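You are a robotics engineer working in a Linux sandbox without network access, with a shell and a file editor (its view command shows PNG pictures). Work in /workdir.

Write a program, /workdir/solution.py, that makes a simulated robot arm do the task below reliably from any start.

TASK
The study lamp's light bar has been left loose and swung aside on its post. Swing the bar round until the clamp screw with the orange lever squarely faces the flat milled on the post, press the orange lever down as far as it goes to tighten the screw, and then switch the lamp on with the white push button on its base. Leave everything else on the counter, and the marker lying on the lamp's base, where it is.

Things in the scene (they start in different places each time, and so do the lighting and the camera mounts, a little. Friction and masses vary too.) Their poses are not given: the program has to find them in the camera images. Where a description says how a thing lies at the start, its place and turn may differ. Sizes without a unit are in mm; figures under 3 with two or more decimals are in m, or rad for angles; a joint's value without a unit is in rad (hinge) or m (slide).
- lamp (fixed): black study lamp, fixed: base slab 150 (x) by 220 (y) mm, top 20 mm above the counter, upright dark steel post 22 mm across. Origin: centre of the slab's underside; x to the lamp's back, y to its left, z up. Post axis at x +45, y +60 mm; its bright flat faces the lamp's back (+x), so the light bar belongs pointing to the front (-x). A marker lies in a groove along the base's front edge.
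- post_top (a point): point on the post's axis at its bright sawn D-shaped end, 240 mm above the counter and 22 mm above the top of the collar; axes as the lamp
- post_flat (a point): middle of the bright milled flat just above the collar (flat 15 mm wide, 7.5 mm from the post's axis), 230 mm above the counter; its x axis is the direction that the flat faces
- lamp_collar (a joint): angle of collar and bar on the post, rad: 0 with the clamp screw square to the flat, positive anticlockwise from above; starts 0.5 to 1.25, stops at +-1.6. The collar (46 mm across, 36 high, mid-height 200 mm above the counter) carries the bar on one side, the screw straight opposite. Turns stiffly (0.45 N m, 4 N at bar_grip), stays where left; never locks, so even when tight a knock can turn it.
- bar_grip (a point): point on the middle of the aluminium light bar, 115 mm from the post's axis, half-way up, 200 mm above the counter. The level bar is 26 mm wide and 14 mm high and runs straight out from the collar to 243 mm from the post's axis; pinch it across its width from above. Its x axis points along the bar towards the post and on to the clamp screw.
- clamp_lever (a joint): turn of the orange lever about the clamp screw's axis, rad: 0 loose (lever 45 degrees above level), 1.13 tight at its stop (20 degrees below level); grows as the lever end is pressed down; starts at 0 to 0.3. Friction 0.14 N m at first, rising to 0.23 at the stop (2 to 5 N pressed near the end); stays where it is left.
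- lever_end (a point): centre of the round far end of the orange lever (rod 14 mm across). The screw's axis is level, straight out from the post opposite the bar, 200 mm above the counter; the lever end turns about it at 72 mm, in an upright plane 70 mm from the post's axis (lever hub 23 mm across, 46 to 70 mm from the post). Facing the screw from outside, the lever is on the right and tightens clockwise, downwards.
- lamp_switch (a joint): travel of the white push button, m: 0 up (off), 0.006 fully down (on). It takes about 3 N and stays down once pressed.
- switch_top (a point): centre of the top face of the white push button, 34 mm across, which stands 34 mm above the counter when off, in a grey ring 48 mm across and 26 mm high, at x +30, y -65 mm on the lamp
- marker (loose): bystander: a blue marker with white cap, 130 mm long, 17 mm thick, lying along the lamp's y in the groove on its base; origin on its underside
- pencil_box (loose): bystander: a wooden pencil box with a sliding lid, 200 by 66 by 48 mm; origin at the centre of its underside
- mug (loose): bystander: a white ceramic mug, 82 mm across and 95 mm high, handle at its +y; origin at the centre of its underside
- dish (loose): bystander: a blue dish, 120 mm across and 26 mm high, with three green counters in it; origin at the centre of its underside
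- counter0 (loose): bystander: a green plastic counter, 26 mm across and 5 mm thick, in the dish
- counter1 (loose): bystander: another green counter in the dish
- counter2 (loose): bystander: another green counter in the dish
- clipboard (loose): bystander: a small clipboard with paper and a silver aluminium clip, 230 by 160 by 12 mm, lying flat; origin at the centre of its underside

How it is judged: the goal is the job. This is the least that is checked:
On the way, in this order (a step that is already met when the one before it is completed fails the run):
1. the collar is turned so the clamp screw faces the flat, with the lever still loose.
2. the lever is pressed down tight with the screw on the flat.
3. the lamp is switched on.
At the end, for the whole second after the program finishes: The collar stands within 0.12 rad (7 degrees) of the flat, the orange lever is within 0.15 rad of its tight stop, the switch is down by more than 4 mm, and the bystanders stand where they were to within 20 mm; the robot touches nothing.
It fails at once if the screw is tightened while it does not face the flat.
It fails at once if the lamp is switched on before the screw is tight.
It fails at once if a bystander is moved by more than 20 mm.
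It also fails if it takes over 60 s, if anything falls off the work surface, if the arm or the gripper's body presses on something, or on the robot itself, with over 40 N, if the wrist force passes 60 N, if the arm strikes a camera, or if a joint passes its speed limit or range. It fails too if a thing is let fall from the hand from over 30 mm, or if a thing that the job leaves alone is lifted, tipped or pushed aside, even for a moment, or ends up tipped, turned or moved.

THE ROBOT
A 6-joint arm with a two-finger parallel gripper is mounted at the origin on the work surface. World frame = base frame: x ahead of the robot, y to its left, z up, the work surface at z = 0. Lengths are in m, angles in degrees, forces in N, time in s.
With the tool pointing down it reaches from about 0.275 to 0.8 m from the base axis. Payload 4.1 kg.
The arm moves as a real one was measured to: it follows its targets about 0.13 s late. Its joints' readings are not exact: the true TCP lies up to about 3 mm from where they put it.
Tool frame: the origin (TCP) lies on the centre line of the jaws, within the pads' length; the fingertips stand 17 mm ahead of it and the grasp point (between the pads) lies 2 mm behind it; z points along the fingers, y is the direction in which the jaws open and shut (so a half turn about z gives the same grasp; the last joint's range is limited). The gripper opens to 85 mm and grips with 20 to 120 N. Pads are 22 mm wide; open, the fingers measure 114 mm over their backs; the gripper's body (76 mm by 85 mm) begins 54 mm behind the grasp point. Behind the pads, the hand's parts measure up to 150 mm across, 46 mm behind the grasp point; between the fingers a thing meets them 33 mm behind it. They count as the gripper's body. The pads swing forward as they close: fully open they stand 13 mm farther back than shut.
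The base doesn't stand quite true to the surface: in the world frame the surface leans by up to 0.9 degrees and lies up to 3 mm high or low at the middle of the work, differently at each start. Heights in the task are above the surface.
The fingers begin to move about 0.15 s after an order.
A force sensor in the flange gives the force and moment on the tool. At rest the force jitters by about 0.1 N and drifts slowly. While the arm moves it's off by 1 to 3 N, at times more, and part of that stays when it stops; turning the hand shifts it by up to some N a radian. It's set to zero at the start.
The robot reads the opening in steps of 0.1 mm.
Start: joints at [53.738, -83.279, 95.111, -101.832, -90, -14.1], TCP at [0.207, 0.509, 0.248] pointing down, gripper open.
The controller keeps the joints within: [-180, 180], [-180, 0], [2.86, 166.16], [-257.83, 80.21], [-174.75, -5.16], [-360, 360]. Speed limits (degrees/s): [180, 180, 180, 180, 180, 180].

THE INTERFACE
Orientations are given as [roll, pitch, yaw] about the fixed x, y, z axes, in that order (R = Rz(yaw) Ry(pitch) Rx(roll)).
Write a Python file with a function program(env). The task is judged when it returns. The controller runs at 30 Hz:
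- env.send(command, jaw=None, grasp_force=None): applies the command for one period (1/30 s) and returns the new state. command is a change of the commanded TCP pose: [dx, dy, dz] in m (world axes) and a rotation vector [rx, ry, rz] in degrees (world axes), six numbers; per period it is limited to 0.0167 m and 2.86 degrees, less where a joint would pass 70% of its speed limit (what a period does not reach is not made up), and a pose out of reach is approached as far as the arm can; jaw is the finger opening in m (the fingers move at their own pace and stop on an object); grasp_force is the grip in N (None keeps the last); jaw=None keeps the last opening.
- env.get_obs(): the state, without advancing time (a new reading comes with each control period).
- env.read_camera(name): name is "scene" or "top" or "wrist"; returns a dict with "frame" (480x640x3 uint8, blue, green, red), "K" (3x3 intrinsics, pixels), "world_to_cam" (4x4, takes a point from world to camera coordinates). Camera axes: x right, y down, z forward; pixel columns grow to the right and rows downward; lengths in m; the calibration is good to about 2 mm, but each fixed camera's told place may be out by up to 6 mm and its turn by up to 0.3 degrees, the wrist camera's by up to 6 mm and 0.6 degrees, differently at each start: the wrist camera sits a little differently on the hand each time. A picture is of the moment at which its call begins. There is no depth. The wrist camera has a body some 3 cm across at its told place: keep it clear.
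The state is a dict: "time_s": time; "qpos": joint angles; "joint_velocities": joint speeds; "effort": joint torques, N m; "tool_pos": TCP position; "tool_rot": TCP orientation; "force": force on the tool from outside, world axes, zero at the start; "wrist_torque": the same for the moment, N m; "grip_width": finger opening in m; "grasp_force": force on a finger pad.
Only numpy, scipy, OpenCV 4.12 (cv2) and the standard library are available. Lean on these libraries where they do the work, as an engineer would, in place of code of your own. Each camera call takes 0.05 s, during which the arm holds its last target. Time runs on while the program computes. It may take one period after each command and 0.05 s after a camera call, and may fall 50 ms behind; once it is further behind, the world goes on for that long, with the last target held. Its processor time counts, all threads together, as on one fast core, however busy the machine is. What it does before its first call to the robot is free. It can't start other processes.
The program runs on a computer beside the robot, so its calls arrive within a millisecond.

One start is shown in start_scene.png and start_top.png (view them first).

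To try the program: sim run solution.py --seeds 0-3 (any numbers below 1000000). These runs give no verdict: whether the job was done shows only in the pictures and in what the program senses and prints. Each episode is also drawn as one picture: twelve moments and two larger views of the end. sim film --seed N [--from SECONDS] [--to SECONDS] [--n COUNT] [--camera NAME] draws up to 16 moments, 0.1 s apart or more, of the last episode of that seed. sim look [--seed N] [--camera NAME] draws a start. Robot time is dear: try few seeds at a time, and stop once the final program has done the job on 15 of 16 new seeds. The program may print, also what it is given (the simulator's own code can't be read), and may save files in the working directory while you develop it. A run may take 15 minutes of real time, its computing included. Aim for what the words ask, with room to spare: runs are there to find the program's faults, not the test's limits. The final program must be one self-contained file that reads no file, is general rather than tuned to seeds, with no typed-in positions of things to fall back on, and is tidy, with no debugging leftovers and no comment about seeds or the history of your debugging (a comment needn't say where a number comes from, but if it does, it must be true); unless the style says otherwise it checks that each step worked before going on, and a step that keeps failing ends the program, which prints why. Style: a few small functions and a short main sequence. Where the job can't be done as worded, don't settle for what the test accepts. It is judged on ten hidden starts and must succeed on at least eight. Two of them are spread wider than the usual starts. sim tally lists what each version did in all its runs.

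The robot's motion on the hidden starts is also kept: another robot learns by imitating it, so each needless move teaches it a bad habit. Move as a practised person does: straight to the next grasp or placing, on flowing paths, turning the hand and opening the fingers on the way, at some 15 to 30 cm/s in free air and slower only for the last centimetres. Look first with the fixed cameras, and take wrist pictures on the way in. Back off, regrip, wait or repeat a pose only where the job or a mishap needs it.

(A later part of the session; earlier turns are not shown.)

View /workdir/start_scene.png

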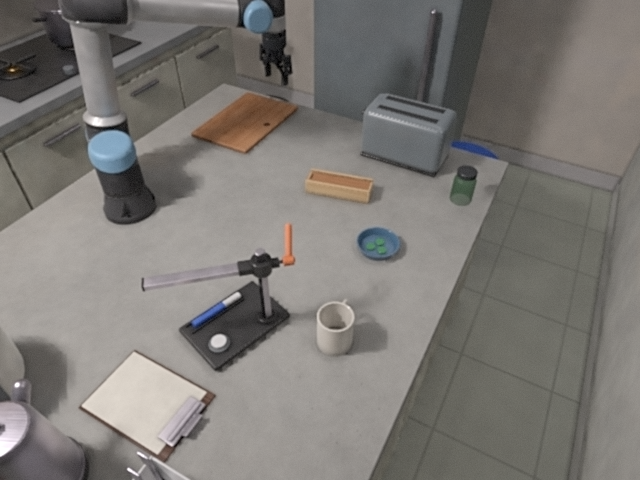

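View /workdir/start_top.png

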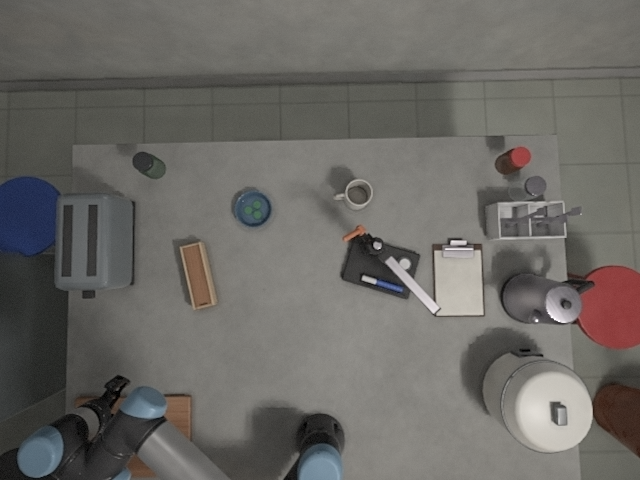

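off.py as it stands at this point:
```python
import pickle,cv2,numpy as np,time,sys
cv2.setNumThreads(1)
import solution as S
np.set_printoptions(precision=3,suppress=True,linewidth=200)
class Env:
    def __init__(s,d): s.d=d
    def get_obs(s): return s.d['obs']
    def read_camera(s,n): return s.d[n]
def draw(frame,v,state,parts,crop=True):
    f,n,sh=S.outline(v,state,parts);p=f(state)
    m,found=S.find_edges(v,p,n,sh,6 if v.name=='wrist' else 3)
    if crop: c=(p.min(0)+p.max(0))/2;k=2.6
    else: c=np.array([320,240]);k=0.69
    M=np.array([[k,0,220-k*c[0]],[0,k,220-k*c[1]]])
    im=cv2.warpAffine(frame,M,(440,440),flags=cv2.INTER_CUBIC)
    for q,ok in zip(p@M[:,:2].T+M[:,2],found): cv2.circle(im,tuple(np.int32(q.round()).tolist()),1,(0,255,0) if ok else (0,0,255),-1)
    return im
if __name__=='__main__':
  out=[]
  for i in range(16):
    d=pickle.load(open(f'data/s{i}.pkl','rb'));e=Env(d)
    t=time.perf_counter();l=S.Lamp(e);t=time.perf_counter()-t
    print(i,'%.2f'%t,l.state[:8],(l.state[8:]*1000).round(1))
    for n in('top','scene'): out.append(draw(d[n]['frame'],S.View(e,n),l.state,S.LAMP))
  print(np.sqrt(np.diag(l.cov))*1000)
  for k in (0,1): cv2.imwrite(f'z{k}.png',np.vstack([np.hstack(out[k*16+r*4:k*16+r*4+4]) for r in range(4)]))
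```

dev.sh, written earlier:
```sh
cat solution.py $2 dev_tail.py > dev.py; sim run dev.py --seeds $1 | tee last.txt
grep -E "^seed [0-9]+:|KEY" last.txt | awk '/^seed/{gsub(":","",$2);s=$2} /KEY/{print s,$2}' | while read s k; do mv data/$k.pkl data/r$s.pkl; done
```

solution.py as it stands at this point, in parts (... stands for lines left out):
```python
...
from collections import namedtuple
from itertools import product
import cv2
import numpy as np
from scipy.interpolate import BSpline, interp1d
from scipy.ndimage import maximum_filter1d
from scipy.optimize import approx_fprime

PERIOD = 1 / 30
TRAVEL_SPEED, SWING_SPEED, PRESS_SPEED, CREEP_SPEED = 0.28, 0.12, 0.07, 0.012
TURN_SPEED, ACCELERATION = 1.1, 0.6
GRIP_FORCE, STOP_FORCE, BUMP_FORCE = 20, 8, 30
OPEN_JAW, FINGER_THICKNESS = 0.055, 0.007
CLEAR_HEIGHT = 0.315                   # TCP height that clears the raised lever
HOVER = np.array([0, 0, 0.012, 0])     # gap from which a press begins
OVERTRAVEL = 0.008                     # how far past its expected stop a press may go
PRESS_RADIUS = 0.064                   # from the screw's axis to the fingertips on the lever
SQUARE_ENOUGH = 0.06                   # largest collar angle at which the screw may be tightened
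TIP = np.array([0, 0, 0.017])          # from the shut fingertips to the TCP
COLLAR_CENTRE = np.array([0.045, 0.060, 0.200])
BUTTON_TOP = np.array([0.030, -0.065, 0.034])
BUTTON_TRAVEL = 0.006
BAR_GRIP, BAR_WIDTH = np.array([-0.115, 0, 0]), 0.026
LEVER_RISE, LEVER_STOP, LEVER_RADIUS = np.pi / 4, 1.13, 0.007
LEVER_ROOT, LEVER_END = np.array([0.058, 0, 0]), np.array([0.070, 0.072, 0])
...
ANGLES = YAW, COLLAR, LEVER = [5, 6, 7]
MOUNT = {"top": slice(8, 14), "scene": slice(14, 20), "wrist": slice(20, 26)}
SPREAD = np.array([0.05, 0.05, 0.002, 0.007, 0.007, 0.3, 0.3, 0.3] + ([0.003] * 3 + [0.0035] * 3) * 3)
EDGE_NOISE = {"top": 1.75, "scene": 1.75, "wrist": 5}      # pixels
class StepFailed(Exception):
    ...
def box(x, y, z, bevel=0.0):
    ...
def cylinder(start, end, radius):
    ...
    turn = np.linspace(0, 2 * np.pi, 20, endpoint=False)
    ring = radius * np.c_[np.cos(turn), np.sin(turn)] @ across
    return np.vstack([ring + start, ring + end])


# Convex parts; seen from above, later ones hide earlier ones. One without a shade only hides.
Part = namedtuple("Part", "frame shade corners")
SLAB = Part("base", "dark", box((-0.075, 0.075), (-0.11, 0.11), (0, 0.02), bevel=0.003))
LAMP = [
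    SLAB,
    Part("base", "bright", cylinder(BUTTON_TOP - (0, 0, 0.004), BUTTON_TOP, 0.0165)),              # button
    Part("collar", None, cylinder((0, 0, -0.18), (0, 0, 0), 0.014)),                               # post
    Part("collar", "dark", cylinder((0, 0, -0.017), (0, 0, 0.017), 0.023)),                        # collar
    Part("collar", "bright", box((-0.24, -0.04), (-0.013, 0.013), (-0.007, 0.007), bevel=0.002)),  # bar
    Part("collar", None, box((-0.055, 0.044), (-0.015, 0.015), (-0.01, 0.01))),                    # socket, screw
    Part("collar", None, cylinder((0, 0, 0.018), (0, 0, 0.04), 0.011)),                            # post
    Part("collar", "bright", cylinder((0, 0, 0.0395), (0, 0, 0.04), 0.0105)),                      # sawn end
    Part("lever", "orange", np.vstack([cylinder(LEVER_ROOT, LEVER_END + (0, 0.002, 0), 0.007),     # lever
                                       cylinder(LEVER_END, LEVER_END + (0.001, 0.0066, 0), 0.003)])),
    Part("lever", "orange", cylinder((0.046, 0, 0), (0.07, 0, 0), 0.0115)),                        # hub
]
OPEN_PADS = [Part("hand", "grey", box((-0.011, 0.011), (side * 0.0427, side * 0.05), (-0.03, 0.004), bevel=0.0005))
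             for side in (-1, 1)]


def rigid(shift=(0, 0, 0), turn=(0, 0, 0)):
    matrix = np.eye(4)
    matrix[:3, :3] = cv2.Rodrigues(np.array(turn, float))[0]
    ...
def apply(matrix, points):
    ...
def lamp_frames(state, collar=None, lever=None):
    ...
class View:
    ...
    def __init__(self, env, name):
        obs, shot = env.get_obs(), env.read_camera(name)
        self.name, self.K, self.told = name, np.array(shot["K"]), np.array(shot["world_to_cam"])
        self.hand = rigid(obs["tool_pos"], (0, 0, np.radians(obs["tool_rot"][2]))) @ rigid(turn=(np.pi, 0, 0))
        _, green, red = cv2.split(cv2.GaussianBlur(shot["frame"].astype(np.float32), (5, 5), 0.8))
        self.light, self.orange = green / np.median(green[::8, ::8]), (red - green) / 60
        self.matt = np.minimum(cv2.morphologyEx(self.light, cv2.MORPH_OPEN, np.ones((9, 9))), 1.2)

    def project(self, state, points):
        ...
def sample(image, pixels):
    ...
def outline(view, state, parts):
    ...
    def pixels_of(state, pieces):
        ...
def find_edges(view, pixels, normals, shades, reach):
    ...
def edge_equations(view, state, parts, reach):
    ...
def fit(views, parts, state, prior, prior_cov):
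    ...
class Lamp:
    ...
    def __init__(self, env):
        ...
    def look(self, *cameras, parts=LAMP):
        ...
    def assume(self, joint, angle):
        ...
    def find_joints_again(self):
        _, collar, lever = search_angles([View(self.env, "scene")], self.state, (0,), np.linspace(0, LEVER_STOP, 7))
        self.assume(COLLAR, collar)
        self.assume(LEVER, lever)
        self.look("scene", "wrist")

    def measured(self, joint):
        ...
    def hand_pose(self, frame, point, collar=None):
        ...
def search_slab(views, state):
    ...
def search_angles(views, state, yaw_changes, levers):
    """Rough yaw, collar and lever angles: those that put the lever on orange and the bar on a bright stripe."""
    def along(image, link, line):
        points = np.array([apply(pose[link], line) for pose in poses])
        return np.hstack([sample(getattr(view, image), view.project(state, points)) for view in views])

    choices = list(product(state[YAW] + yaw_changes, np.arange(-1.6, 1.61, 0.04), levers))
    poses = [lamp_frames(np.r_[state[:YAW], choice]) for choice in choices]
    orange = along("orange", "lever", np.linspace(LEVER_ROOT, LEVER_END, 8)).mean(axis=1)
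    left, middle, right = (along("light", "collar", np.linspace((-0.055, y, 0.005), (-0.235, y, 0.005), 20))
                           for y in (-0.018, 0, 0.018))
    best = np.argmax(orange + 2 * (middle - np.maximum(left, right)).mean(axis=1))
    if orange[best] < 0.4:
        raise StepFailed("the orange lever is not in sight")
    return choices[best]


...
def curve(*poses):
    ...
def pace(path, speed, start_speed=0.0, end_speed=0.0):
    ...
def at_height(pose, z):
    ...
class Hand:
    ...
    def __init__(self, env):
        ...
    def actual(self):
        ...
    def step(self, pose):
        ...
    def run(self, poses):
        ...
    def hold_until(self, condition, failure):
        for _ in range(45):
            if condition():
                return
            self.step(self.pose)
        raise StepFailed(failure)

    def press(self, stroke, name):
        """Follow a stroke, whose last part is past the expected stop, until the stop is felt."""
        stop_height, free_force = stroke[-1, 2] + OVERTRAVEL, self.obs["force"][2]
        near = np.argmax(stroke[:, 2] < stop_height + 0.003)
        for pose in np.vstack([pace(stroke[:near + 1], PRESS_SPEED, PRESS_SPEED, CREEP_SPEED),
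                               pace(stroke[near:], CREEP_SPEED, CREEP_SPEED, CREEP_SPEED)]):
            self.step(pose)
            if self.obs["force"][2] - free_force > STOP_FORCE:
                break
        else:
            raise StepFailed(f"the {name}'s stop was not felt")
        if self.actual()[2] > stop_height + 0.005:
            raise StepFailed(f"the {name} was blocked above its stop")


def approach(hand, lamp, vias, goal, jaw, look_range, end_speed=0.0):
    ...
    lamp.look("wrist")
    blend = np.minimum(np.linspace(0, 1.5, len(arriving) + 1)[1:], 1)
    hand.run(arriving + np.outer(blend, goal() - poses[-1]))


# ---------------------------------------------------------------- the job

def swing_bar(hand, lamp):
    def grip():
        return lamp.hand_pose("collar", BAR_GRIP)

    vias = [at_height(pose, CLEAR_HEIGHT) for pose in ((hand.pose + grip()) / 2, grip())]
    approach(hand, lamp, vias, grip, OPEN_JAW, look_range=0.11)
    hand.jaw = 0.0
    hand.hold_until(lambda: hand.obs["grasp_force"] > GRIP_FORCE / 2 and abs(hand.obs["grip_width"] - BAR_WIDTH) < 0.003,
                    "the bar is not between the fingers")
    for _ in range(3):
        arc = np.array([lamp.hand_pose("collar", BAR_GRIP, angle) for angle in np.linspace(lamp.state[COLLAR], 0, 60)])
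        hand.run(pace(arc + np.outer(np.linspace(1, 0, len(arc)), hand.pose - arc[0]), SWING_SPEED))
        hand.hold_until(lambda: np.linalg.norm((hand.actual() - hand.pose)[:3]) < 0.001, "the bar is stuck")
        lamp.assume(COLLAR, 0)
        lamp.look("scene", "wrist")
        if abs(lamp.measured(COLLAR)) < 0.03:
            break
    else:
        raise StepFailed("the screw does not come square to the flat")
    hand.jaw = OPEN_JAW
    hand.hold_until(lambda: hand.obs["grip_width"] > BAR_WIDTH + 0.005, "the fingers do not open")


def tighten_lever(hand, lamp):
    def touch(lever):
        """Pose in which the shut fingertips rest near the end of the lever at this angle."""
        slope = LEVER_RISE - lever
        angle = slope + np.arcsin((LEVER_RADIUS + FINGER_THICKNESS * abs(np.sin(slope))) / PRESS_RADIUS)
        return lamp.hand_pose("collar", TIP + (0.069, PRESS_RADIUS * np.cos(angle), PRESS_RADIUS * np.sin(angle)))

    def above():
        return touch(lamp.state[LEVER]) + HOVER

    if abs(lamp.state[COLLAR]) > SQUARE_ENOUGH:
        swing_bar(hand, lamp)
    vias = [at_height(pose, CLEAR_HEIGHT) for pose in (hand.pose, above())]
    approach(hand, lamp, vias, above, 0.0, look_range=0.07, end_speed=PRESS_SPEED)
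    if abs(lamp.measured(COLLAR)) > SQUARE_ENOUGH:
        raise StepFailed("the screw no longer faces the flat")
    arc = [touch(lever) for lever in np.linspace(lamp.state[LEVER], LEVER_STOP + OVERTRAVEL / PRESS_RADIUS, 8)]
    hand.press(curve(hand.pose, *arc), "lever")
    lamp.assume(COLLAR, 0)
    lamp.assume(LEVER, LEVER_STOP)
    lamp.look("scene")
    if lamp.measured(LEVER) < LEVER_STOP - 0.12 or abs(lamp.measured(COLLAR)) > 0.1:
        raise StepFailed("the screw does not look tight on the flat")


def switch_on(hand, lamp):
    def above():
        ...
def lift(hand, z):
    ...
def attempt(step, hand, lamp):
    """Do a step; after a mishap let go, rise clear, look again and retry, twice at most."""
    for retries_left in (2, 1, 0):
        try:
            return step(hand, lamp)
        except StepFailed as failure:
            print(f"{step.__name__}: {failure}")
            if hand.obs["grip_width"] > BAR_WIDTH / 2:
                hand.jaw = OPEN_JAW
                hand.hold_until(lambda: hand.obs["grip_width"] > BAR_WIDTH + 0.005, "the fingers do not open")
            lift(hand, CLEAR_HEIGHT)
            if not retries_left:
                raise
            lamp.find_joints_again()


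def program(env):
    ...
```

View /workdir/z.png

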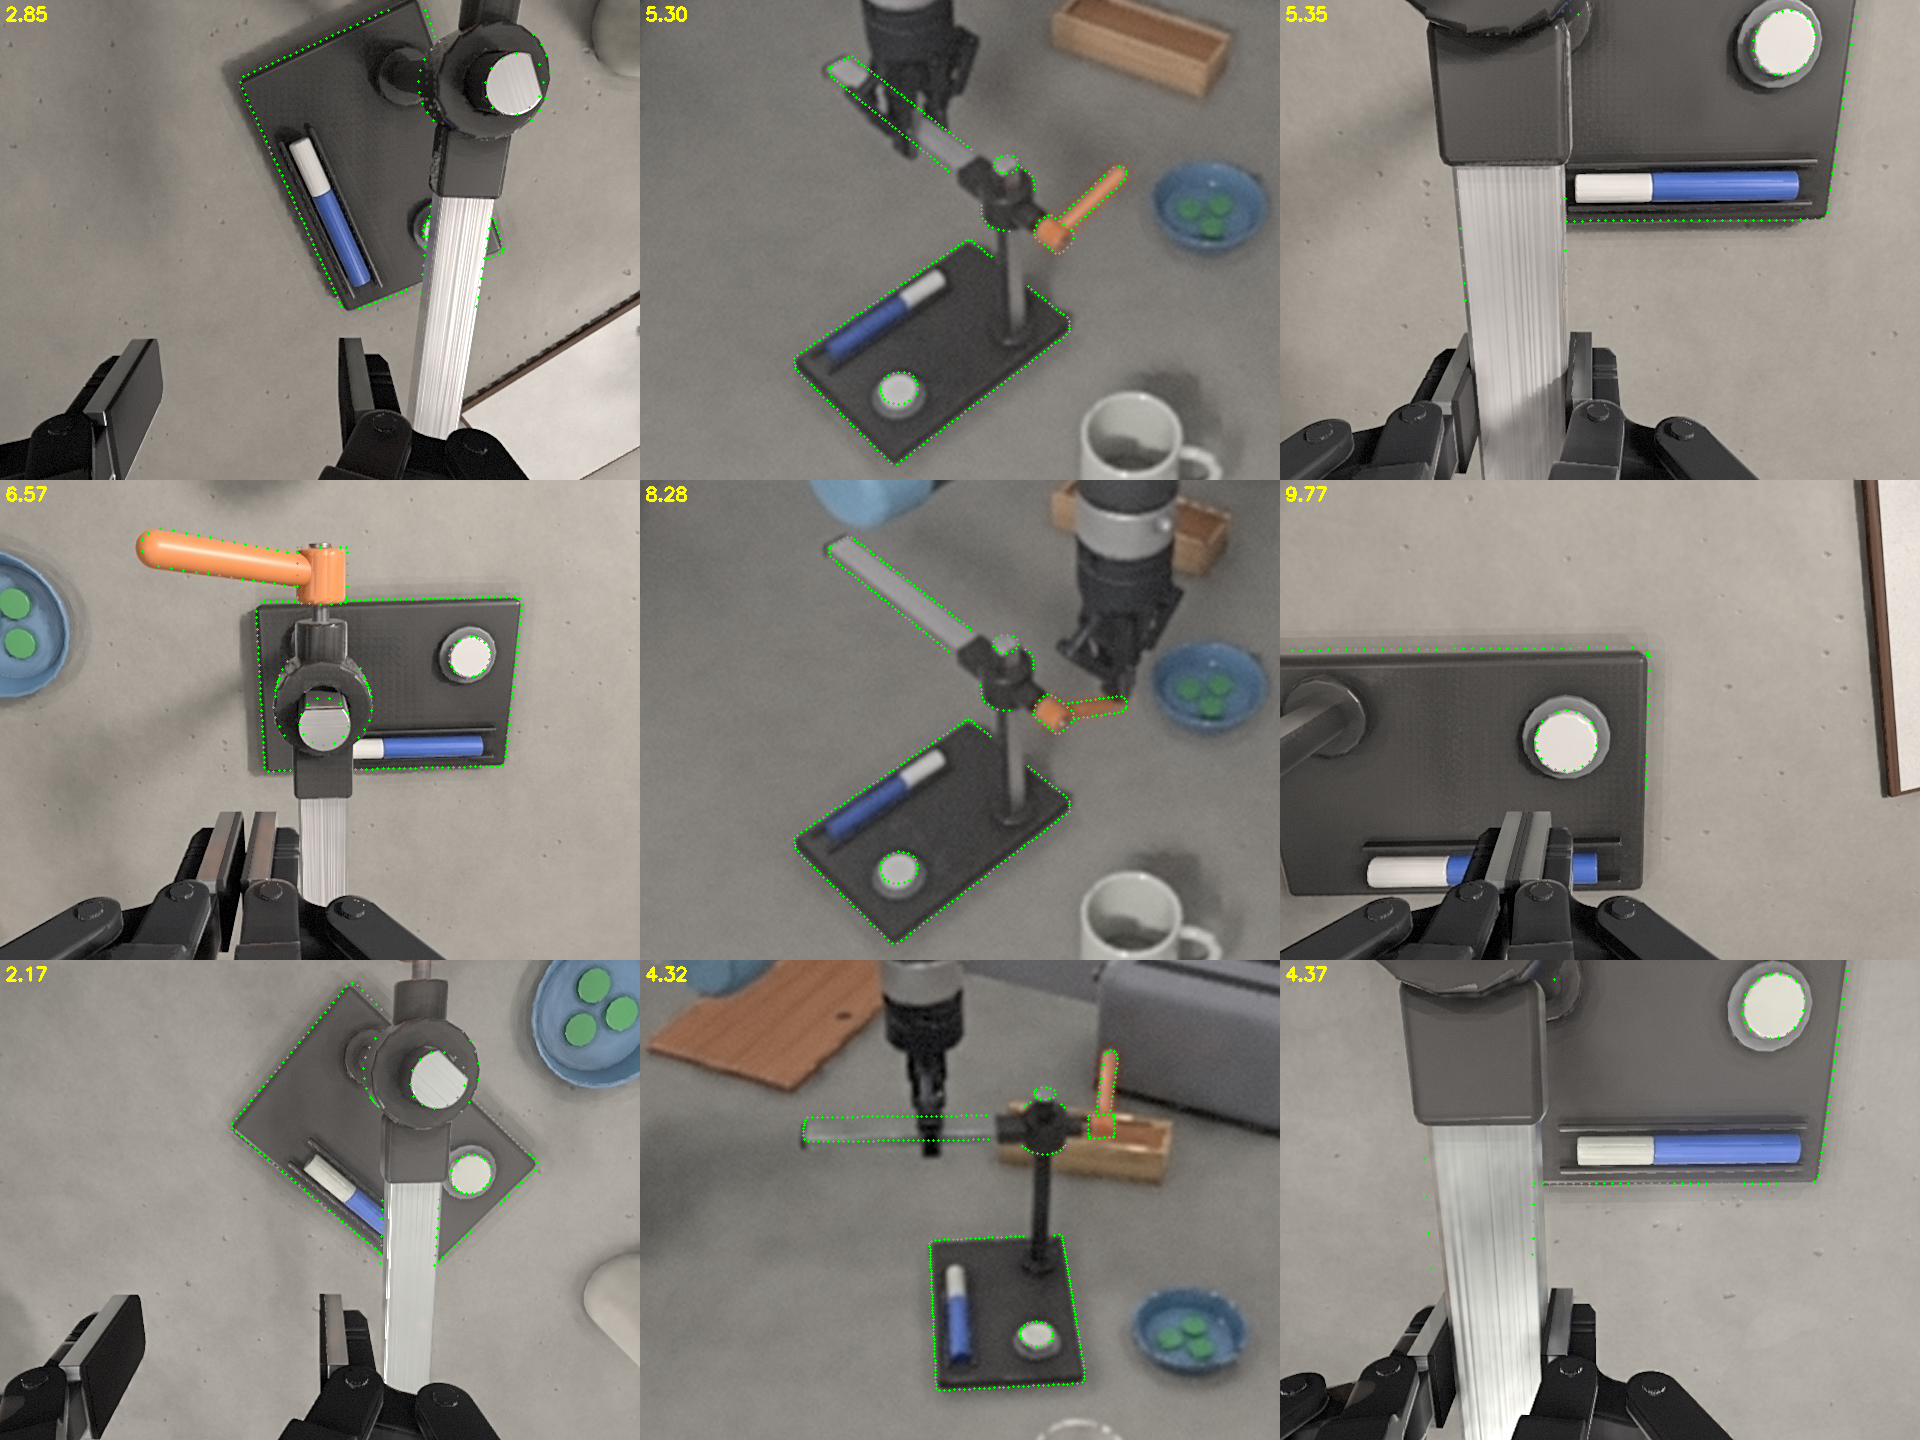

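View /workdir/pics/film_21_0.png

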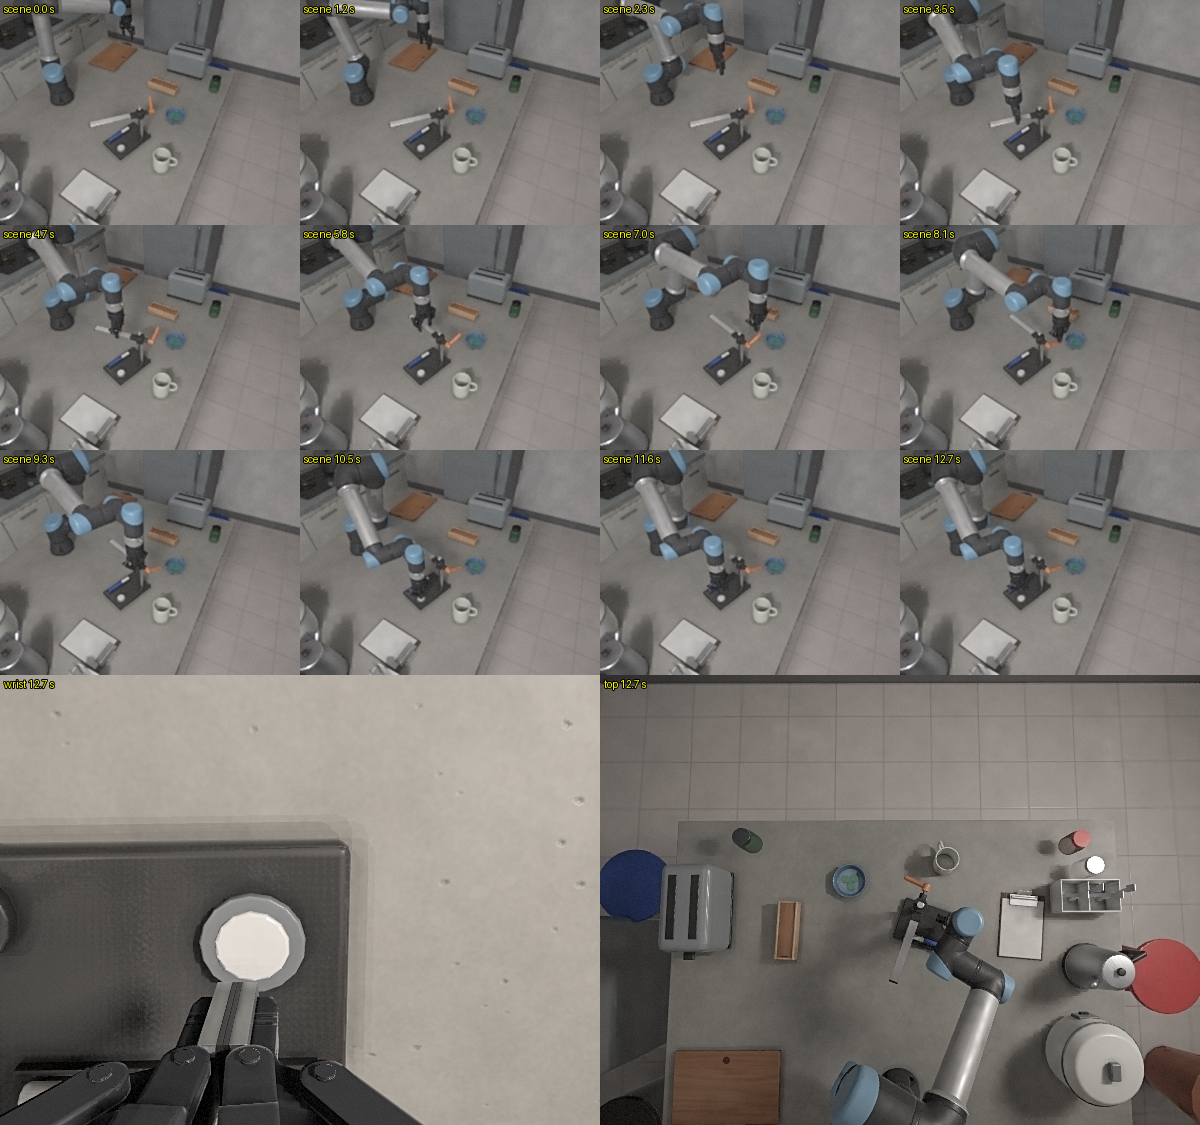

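```bash
cd /workdir; cat > bias.py <<'E'
from off import *
names='slab button post collar bar socket post2 end lever hub'.split()
def parts_bias(v,st):
    r=''
    for k,p in enumerate(S.LAMP):
        if not p.shade: continue
        parts=[q if j==k else q._replace(shade=None) for j,q in enumerate(S.LAMP)]
        f,n,sh=S.outline(v,st,parts)
        if len(sh)<6: continue
        m,ok=S.find_edges(v,f(st),n,sh,10 if v.name=='wrist' else 3.5)
        if ok.sum()<5: continue
        A=np.c_[n,np.ones(len(n))][ok];x=np.linalg.solve(A.T@A+np.diag([.5,.5,0]),A.T@m[ok])
        z=S.apply(v.told,S.apply(S.lamp_frames(st)[p.frame],p.corners.mean(0)))[2]
        r+=' %s(%.1f,%.1f|%.1f)'%(names[k],*(x*z/v.K[0,0]*1000))
    return r
for s in sys.argv[1:]:
    log,pics=pickle.load(open(f'data/r{s}.pkl','rb'))
    d={p['name']:p[p['name']] for p in pics[:3]};d['obs']=pics[0]['obs'];l=S.Lamp(Env(d))
    extra=[dict(p,name='wrist') for p in pickle.load(open('data/fly.pkl','rb'))[1:3]] if s=='0' else []
    for n in('top','scene'): print(s,n,parts_bias(S.View(Env(d),n),l.state))
    for p in [pics[3]]+extra+([pics[6],pics[8]] if s=='0' else []):
        if p is pics[6]: l.assume(6,0)
        l.env=Env(p);l.look('wrist');print(s,'wrist z %.1f'%(l.hand_pose('base',S.BUTTON_TOP)[2]*1e3),parts_bias(S.View(l.env,'wrist'),l.state))
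E
python3 bias.py 0 1; python3 - <<'E'
import pickle,cv2,numpy as np
log,p=pickle.load(open('/workdir/data/r0.pkl','rb'))
a=cv2.resize(p[6]['wrist']['frame'][30:330,120:540],None,fx=2.2,fy=2.2,interpolation=cv2.INTER_CUBIC);b=cv2.resize(p[8]['wrist']['frame'][130:430,0:420],None,fx=2.2,fy=2.2,interpolation=cv2.INTER_CUBIC)
cv2.imwrite('/workdir/z.png',np.hstack([a,b]))
E
```

View /workdir/z.png

```text
0 top  slab(-3.2,1.5|2.3) button(1.8,-0.6|0.2) collar(2.7,-1.4|-3.1) bar(-0.3,-1.1|-0.5) end(0.6,0.4|-0.1) lever(1.4,-0.3|0.7) hub(0.9,-1.5|-1.2)
0 scene  slab(0.2,0.2|-0.6) button(-0.7,2.7|0.5) collar(0.5,0.3|-1.3) bar(-3.2,-2.0|-2.6) end(-1.0,0.7|-0.4) lever(0.4,2.4|0.2) hub(1.1,0.9|-1.8)
0 wrist z 33.1  slab(-0.2,-0.6|-1.5) collar(-0.3,-0.7|-0.1) bar(-0.3,-0.0|0.6) end(-0.1,0.2|-0.3)
0 wrist z 33.3  slab(-0.1,1.0|-0.6) collar(-0.7,-1.0|-2.5) lever(-1.2,-0.1|-0.0) hub(0.1,1.5|-1.4)
0 wrist z 33.1  slab(-0.6,-0.6|-0.9) button(0.4,-2.1|-0.2) lever(-0.4,-0.3|-0.0) hub(-0.3,0.3|-1.1)
0 wrist z 32.7  slab(-0.4,-0.9|-0.9) button(0.8,-1.2|-0.3) collar(-0.0,2.1|-1.4) end(0.9,1.1|0.4) lever(-1.8,-0.6|0.0) hub(0.2,-0.2|-0.7)
0 wrist z 32.7  slab(0.0,0.7|-0.6) button(0.6,-0.6|0.2)
1 top  slab(-0.8,-0.3|-0.3) button(-0.6,2.6|1.4) collar(4.8,0.1|-0.5) bar(-1.1,-0.9|-0.4) end(2.5,0.3|0.1) lever(1.6,-0.8|0.6) hub(-0.4,-0.2|-1.7)
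1 scene  slab(0.4,1.0|-1.4) button(0.0,1.0|0.5) collar(0.5,2.0|-2.1) bar(1.0,-2.6|-3.1) end(-0.2,1.3|0.2) lever(1.8,1.9|0.8) hub(-0.7,-2.4|-1.0)
1 wrist z 32.0  slab(-0.8,-0.1|-1.0) button(-0.0,0.2|-0.4) collar(2.0,0.0|-1.8) bar(1.8,0.1|-1.0) end(-0.2,0.7|-0.4)
```

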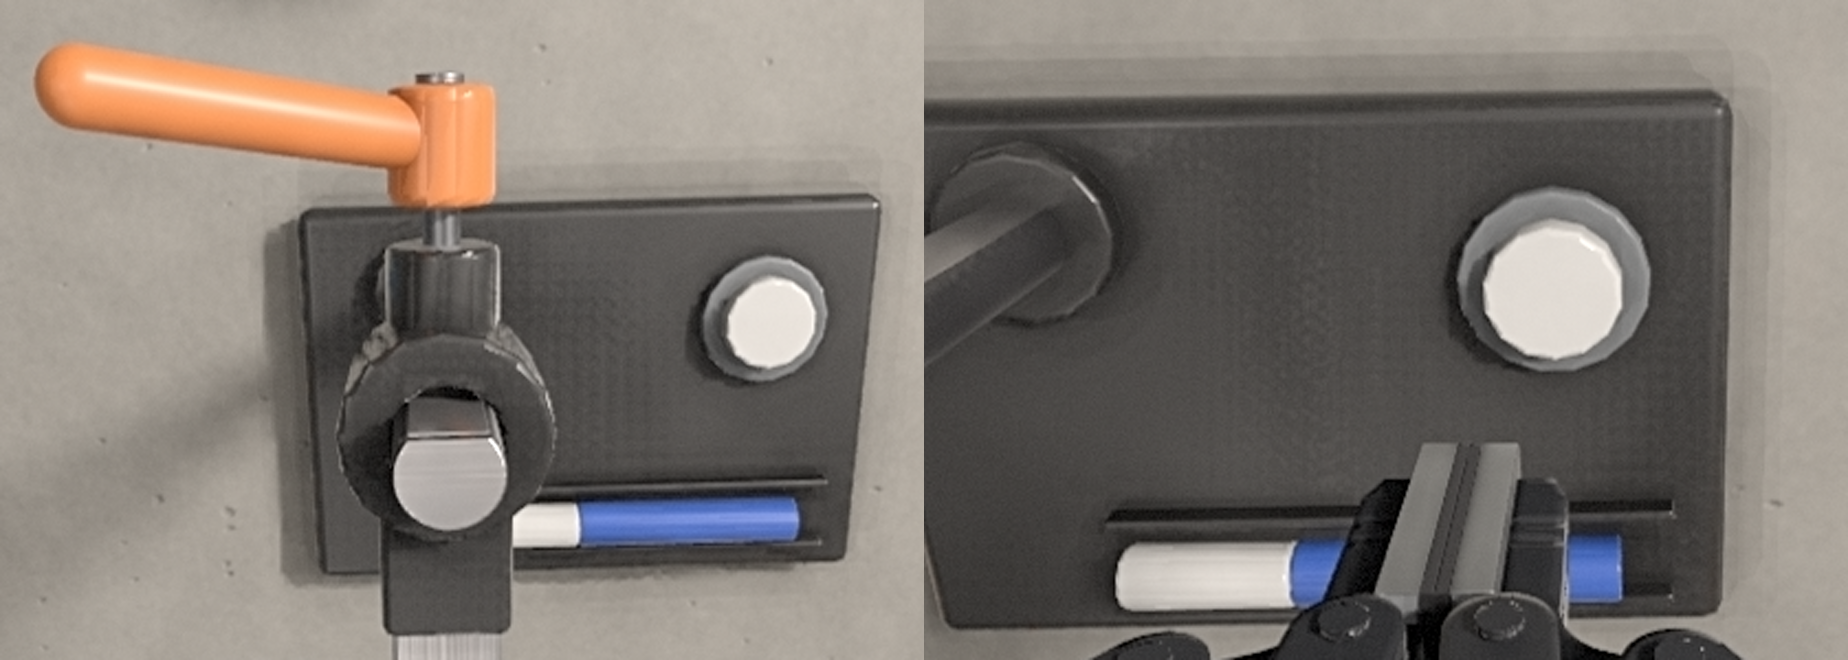

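```bash
cd /workdir; cat > ed.py <<'E'
s=open('solution.py').read()
def rep(a,b):
    global s
    assert s.count(a)==1,a
    s=s.replace(a,b)
def between(a,b,new):
    global s
    s=s[:s.index(a)]+new+s[s.index(b):]
between('SLAB = Part','OPEN_PADS =','''SLAB = Part("base", "dark", box((-0.0745, 0.0745), (-0.1095, 0.1095), (0, 0.02), bevel=0.004))
BUTTON = Part("base", "bright", cylinder(BUTTON_TOP - (0, 0, 0.006), BUTTON_TOP, 0.016))
POST = Part("collar", None, cylinder((0, 0, -0.18), (0, 0, 0), 0.014))
RING = Part("collar", None, cylinder((0, 0, -0.018), (0, 0, 0.018), 0.024))
BAR = Part("collar", "bright", box((-0.24, -0.04), (-0.013, 0.013), (-0.005, 0.007), bevel=0.002))
CLAMP = Part("collar", None, box((-0.057, 0.044), (-0.015, 0.015), (-0.01, 0.01)))
POST_END = Part("base", "bright", COLLAR_CENTRE + np.minimum(cylinder((0, 0, 0.0395), (0, 0, 0.04), 0.0107), (0.0075, 1, 1)))
ROD = Part("lever", "orange", np.vstack([cylinder(LEVER_ROOT, LEVER_END + (0, 0.002, 0), LEVER_RADIUS),
                                         cylinder(LEVER_END, LEVER_END + (0.001, 0.0066, 0), 0.003)]))
HUB = Part("lever", "orange", cylinder((0.047, 0, 0), (0.069, 0, 0), 0.011))
LAMP = [SLAB, BUTTON, POST, RING, BAR, CLAMP, POST_END, ROD, HUB]
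''')
rep('(5, 5), 0.8)','(7, 7), 0.3 + EDGE_NOISE[name] / 4)')
between('    for _ in range(3):\n        arc','def tighten_lever','''    arc = [lamp.hand_pose("collar", BAR_GRIP, angle) for angle in np.linspace(lamp.state[COLLAR], 0, 60)]
    hand.run(pace(np.array(arc), SWING_SPEED))
    hand.hold_until(lambda: np.linalg.norm((hand.actual() - hand.pose)[:2]) < 0.003, "the bar is stuck")
    hand.let_go()
    lamp.assume(COLLAR, 0)
    lamp.look("scene")
    require_square(lamp)


''')
rep('def swing_bar','''def require_square(lamp):
    if abs(lamp.measured(COLLAR)) > SQUARE_ENOUGH:
        raise StepFailed("the screw does not face the flat")


def swing_bar''')
rep('''    if abs(lamp.measured(COLLAR)) > SQUARE_ENOUGH:
        raise StepFailed("the screw no longer faces the flat")
''','    require_square(lamp)\n')
rep('''    if lamp.measured(LEVER) < LEVER_STOP - 0.12 or abs(lamp.measured(COLLAR)) > 0.1:
        raise StepFailed("the screw does not look tight on the flat")
''','    require_square(lamp)\n')
rep('''    def press(''','''    def let_go(self):
        self.jaw = OPEN_JAW
        self.hold_until(lambda: self.obs["grip_width"] > BAR_WIDTH + 0.002, "the fingers do not open")

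    def press(''')
rep('''                hand.jaw = OPEN_JAW
                hand.hold_until(lambda: hand.obs["grip_width"] > BAR_WIDTH + 0.005, "the fingers do not open")
''','                hand.let_go()\n')
rep('''stop was not felt")
''','''stop was not felt")
        self.step(at_height(self.pose, self.actual()[2]))      # the arm lags: keep it from pushing on
''')
rep('stop_height + 0.003','stop_height + 0.0025')
rep('0.07, 0.012','0.07, 0.01')
rep('[View(self.env, "scene")], self.state, (0,), np.linspace(0, LEVER_STOP, 7))','views, self.state, (0,), np.linspace(0, LEVER_STOP, 7))')
rep('        _, collar, lever = search','        views = [View(self.env, "top"), View(self.env, "scene")]\n        _, collar, lever = search')
rep('''    best = np.argmax(orange + 2''','''    past_end = along("orange", "lever", LEVER_END[None] + (0, 0.025, 0)).mean(axis=1)
    best = np.argmax(orange - past_end / 3 + 2''')
open('solution.py','w').write(s)
E
python3 ed.py; python3 bias.py 0 1; OMP_NUM_THREADS=1 python3 off.py; bash dev.sh 1,8,9,12
```

```text
0 top  slab(-3.0,1.2|2.4) button(0.9,-0.1|0.5) bar(-0.5,-0.9|-0.4) post2(0.9,0.4|0.4) end(2.4,-0.8|0.7) lever(0.4,-0.8|-0.4)
0 scene  slab(0.4,-0.2|0.0) button(-0.8,1.5|0.7) bar(-1.9,-1.5|-2.1) post2(-0.8,0.8|-0.2) end(0.2,1.4|0.2) lever(0.9,0.6|-0.7)
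0 wrist z 35.1  slab(-2.8,1.0|0.6) bar(0.3,0.0|-0.0) post2(0.4,-0.1|-0.1)
0 wrist z 34.7  slab(0.7,0.6|0.1) end(-0.4,-0.1|-0.1) lever(0.3,1.0|-0.6)
0 wrist z 34.6  slab(-0.7,-0.6|-0.4) button(0.2,-1.3|0.1) end(-0.2,-0.2|0.0) lever(-0.4,0.6|0.0)
0 wrist z 34.5  slab(-0.4,-0.5|-0.3) button(0.6,-0.7|-0.1) post2(0.4,0.5|-0.0) end(-0.7,-0.4|-0.1) lever(-0.3,-0.2|0.2)
0 wrist z 34.4  slab(0.6,-0.2|-0.7) button(0.5,-0.6|0.4)
1 top  slab(-0.9,0.1|-0.0) button(-0.2,2.6|1.5) bar(-1.2,-0.9|-0.5) post2(1.7,0.0|0.5) end(2.0,-1.2|0.7) lever(-0.5,0.6|-1.5)
1 scene  slab(0.2,1.0|-0.8) button(-0.1,0.3|0.3) bar(2.0,-1.8|-2.4) post2(0.1,1.4|0.5) end(1.9,2.2|1.0) lever(2.0,-3.6|-2.1)
1 wrist z 33.1  slab(-0.6,-0.1|-0.6) button(-0.2,0.5|-0.1) bar(1.9,0.1|-1.1) post2(0.3,0.2|-0.1)
0 0.34 [ 0.557 -0.11   0.001  0.005  0.004 -0.339  1.115  0.243] [ 1.  -2.1 -0.5  2.2 -0.5 -0.7 -1.4 -2.4  0.1  3.  -2.   1.   2.   2.9 -0.8 -0.6  0.3 -0.4]
1 0.34 [ 0.569  0.153 -0.001 -0.004  0.002  0.524  0.729  0.117] [-0.2 -0.2  1.5 -0.8 -2.  -1.  -0.4 -0.1 -0.2 -2.6 -0.3  1.2 -3.6  2.2 -0.  -0.4 -0.7  0.2]
2 0.32 [ 0.55   0.021 -0.     0.007 -0.001 -0.137  0.958  0.241] [ 1.5 -1.7  0.5  2.5  0.6  0.5 -0.9 -1.   2.   1.3 -1.3 -0.6  0.9  3.1  1.6 -0.5  0.4 -0.1]
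3 0.34 [ 0.552 -0.02  -0.001  0.003 -0.007  0.412  0.569  0.203] [ 1.5 -0.6 -0.2  1.1  1.2  0.8  0.1  0.6  2.9 -2.2  0.7 -1.7  0.3 -0.1 -2.  -0.1 -0.   0.1]
4 0.35 [ 0.597  0.044  0.001 -0.002  0.009 -0.431  0.956  0.058] [ 1.2 -0.8 -1.3 -0.1  1.2 -0.3 -0.  -1.6  0.3  2.2 -0.9  1.3  0.2 -1.7  2.3  0.4  0.2  0. ]
5 0.35 [ 0.535  0.101  0.     0.005  0.001 -0.22   0.53   0.109] [ 0.3 -0.5  0.8  0.7 -1.9  0.1 -0.4 -0.9 -0.1  0.4 -0.9  0.5  1.4 -4.1 -0.1  0.7  0.4  0.5]
6 0.31 [ 0.491  0.037  0.001 -0.003  0.009 -0.256  1.24   0.169] [ 1.7 -0.7 -0.9 -1.3  0.9 -1.   0.2 -2.4  0.2  1.7  0.1  1.7  1.9  0.9 -3.3 -0.4  0.2 -0.2]
7 0.28 [0.484 0.144 0.    0.004 0.001 0.023 0.724 0.301] [ 1.5 -0.2  1.3  0.4 -0.5 -1.3  0.2 -2.4 -0.3  2.4  0.8  1.8 -1.3  0.4 -0.9 -0.2 -0.3  0.2]
8 0.29 [ 0.634  0.119 -0.    -0.002  0.002  0.653  1.155  0.117] [ 0.6  0.6 -0.6 -1.6 -0.  -0.4  0.8  1.   1.3 -3.1  1.2  0.7 -1.9  0.9 -0.2 -0.2 -0.2  0.3]
9 0.30 [ 0.622 -0.16   0.    -0.001  0.002  0.395  1.039  0.268] [ 0.9 -2.4 -0.8  2.9  1.6 -0.3 -1.7 -0.7  1.9  0.9 -2.2  0.1  2.5 -0.1 -0.8 -0.1  0.6 -0. ]
10 0.30 [ 0.55  -0.092  0.001  0.005  0.008 -0.22   0.894 -0.026] [ 1.9 -0.1 -0.6 -1.5  0.4 -0.9  0.7 -1.6  0.8  1.3  1.2  1.4 -3.3  2.6  2.2 -0.4 -0.5  0.1]
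11 0.30 [ 0.497  0.078 -0.001  0.001 -0.004  0.029  0.609  0.314] [-0.2 -0.1  0.6  0.3 -1.4 -0.  -0.3  0.7  0.6 -2.5  0.  -0.2  1.7  3.2  2.3 -0.5  0.6 -0.2]
12 0.30 [ 0.477 -0.014 -0.001 -0.003 -0.008 -0.158  0.757  0.166] [-0.   0.2  0.5  1.3 -0.6 -0.1  0.1  1.8  1.7 -4.2  0.4 -0.  -0.3 -1.1 -3.2  0.  -0.2  0.2]
13 0.31 [ 0.489  0.182  0.    -0.003 -0.002  0.447  1.054  0.126] [ 0.3 -1.7 -0.5  1.5 -0.2 -0.2 -1.4 -0.8  0.7 -0.6 -1.5 -0.4  3.   0.3 -1.3 -0.2  0.7 -0.1]
14 0.30 [ 0.472 -0.121  0.    -0.002 -0.007 -0.18   0.984  0.171] [ 0.6 -0.5 -0.2  1.5  0.5 -0.3 -0.2 -0.5  0.6 -0.6  0.2 -0.1  1.5  2.1 -0.  -0.4  0.3 -0.2]
15 0.33 [ 0.537  0.018  0.     0.003 -0.003 -0.027  0.919  0.091] [ 0.6 -0.4  0.6 -0.3 -2.  -0.4 -0.2 -1.2 -0.1 -1.   0.6 -0.1 -5.   0.6 -2.8 -0.3 -1.2  0.4]
[ 3.751  3.738  1.821  4.56   4.191  7.403  8.223 54.381  2.729  2.704  2.759  2.721  2.738  3.324  2.716  2.56   2.68   2.477  2.756  3.087  0.66   1.084  1.316  3.455  3.434  3.44 ]
seed 1: ran (12.08 s, 0.12 s of it while the program computed)
  peaks (forces smoothed over 0.04 s; joint_speed as a share of its limit): {'wrist_N': 13.09, 'joint_speed': 0.38}
  printed:
    0.27 wrist post [578.4 228.  199.1] btn [627.7 111.6  33.5] [0.524 0.73  0.114] [0.008 0.038]
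    2.22 wrist post [580.2 223.2 199.1] btn [629.  107.1  33.1] [0.523 0.73  0.126] [0.007 0.036]
    4.43 scene post [580.2 223.3 199. ] btn [629.  107.1  33.1] [ 0.524 -0.045  0.124] [0.011 0.033]
    5.42 wrist post [580.1 223.5 198.8] btn [628.9 107.4  32.9] [ 0.527 -0.031  0.145] [0.008 0.03 ]
      press lever t 7.42 dz -0.3 [-6.  -4.2 11.2]
    7.47 scene post [580.  223.6 198.7] btn [629.  107.4  32.9] [ 0.527 -0.044  1.169] [0.011 0.052]
    8.95 wrist post [580.  223.6 199. ] btn [628.4 107.1  33.1] [ 0.525 -0.043  1.168] [0.011 0.052]
      press button t 9.92 dz 0.7 [-10.5  -1.1  13.6]
    Done: the bar is square, the screw is tight and the lamp is on.
    10.78 scene+top post [580.  223.5 198.9] btn [628.3 107.1  33. ] [ 0.525 -0.005  1.149] [0.006 0.038]
    KEY 05bf4c59
seed 8: ran (12.98 s, 0.08 s of it while the program computed)
  peaks (forces smoothed over 0.04 s; joint_speed as a share of its limit): {'wrist_N': 29.68, 'joint_speed': 0.37}
  printed:
    0.23 wrist post [633.9 193.8 199.5] btn [697.6  85.2  33.5] [0.653 1.155 0.122] [0.007 0.029]
    2.55 wrist post [630.9 196.6 199.6] btn [694.9  88.5  33.4] [0.655 1.155 0.107] [0.006 0.027]
    5.17 scene post [630.8 196.6 199.4] btn [694.9  88.4  33.3] [ 0.655 -0.024  0.109] [0.01  0.025]
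    6.15 wrist post [630.5 197.6 199.2] btn [694.6  89.3  33.1] [ 0.656 -0.012  0.124] [0.008 0.022]
      press lever t 8.25 dz -1.1 [-5.7  0.8  9.5]
    8.30 scene post [630.4 197.7 199.1] btn [694.6  89.3  33.1] [ 0.656 -0.02   1.198] [0.009 0.045]
    9.78 wrist post [630.3 197.6 199.1] btn [693.9  88.9  33.1] [ 0.654 -0.018  1.197] [0.009 0.045]
      press button t 10.82 dz 0.3 [-9.3  1.9 14.4]
    Done: the bar is square, the screw is tight and the lamp is on.
    11.68 scene+top post [630.4 197.6 199.1] btn [693.8  88.9  33.1] [0.654 0.022 0.998] [0.006 0.054]
    KEY 05c81f69
seed 9: ran (13.52 s, 0.09 s of it while the program computed)
  peaks (forces smoothed over 0.04 s; joint_speed as a share of its limit): {'wrist_N': 10.45, 'joint_speed': 0.35}
  printed:
    0.24 wrist post [641.4 -87.2 200. ] btn [ 675.2 -208.5   33.9] [0.395 1.038 0.263] [0.007 0.038]
    3.23 wrist post [641.7 -90.1 200. ] btn [ 675.5 -211.2   33.9] [0.397 1.036 0.269] [0.007 0.033]
    5.74 scene post [641.7 -90.  199.9] btn [ 675.6 -211.3   33.9] [ 0.397 -0.025  0.263] [0.008 0.028]
    6.76 wrist post [642.2 -90.6 199.8] btn [ 676.3 -212.2   34.1] [ 0.398 -0.02   0.275] [0.007 0.027]
      press lever t 8.79 dz -2.0 [-6.4  0.9  8.5]
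    8.84 scene post [642.1 -90.5 199.7] btn [ 676.3 -212.2   34.1] [ 0.398 -0.023  1.068] [0.007 0.054]
    10.32 wrist post [642.1 -90.5 199.8] btn [ 676.  -212.2   34.2] [ 0.397 -0.023  1.067] [0.007 0.054]
      press button t 11.36 dz 0.0 [-7.4  0.2 10.8]
    Done: the bar is square, the screw is tight and the lamp is on.
    12.22 scene+top post [642.1 -90.6 199.9] btn [ 676.  -212.2   34.2] [ 0.397 -0.003  1.146] [0.006 0.032]
    KEY 05dd5635
seed 12: ran (12.52 s, 0.15 s of it while the program computed)
  peaks (forces smoothed over 0.04 s; joint_speed as a share of its limit): {'wrist_N': 18.77, 'joint_speed': 0.41}
  printed:
    0.25 wrist post [529.2  38.3 198.9] btn [496.1 -83.2  33. ] [-0.158  0.759  0.162] [0.009 0.077]
    2.43 wrist post [528.9  37.7 198.7] btn [495.7 -84.   32.9] [-0.156  0.757  0.165] [0.007 0.076]
    4.68 scene post [528.8  37.8 198.8] btn [495.8 -84.   33. ] [-0.157 -0.011  0.065] [0.008 0.039]
    5.67 wrist post [528.8  37.4 198.8] btn [496.  -84.6  33.1] [-0.156 -0.01   0.073] [0.007 0.03 ]
      press lever t 7.80 dz -1.1 [-4.7 -0.1 14.2]
    7.85 scene post [528.8  37.4 198.8] btn [496.  -84.6  33.2] [-0.156 -0.013  1.125] [0.007 0.028]
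    9.33 wrist post [528.7  37.4 198.9] btn [495.5 -84.6  33.3] [-0.157 -0.012  1.122] [0.007 0.028]
      press button t 10.30 dz 0.8 [-7.9  4.7 19.6]
    Done: the bar is square, the screw is tight and the lamp is on.
    11.17 scene+top post [528.7  37.4 199. ] btn [495.5 -84.6  33.3] [-0.158  0.007  1.133] [0.006 0.023]
    KEY 05aade24
seed 1 drawn, picture: /workdir/pics/film_25_1.png
seed 8 drawn, picture: /workdir/pics/film_25_8.png
seed 9 drawn, picture: /workdir/pics/film_25_9.png
seed 12 drawn, picture: /workdir/pics/film_25_12.png
4 run
```

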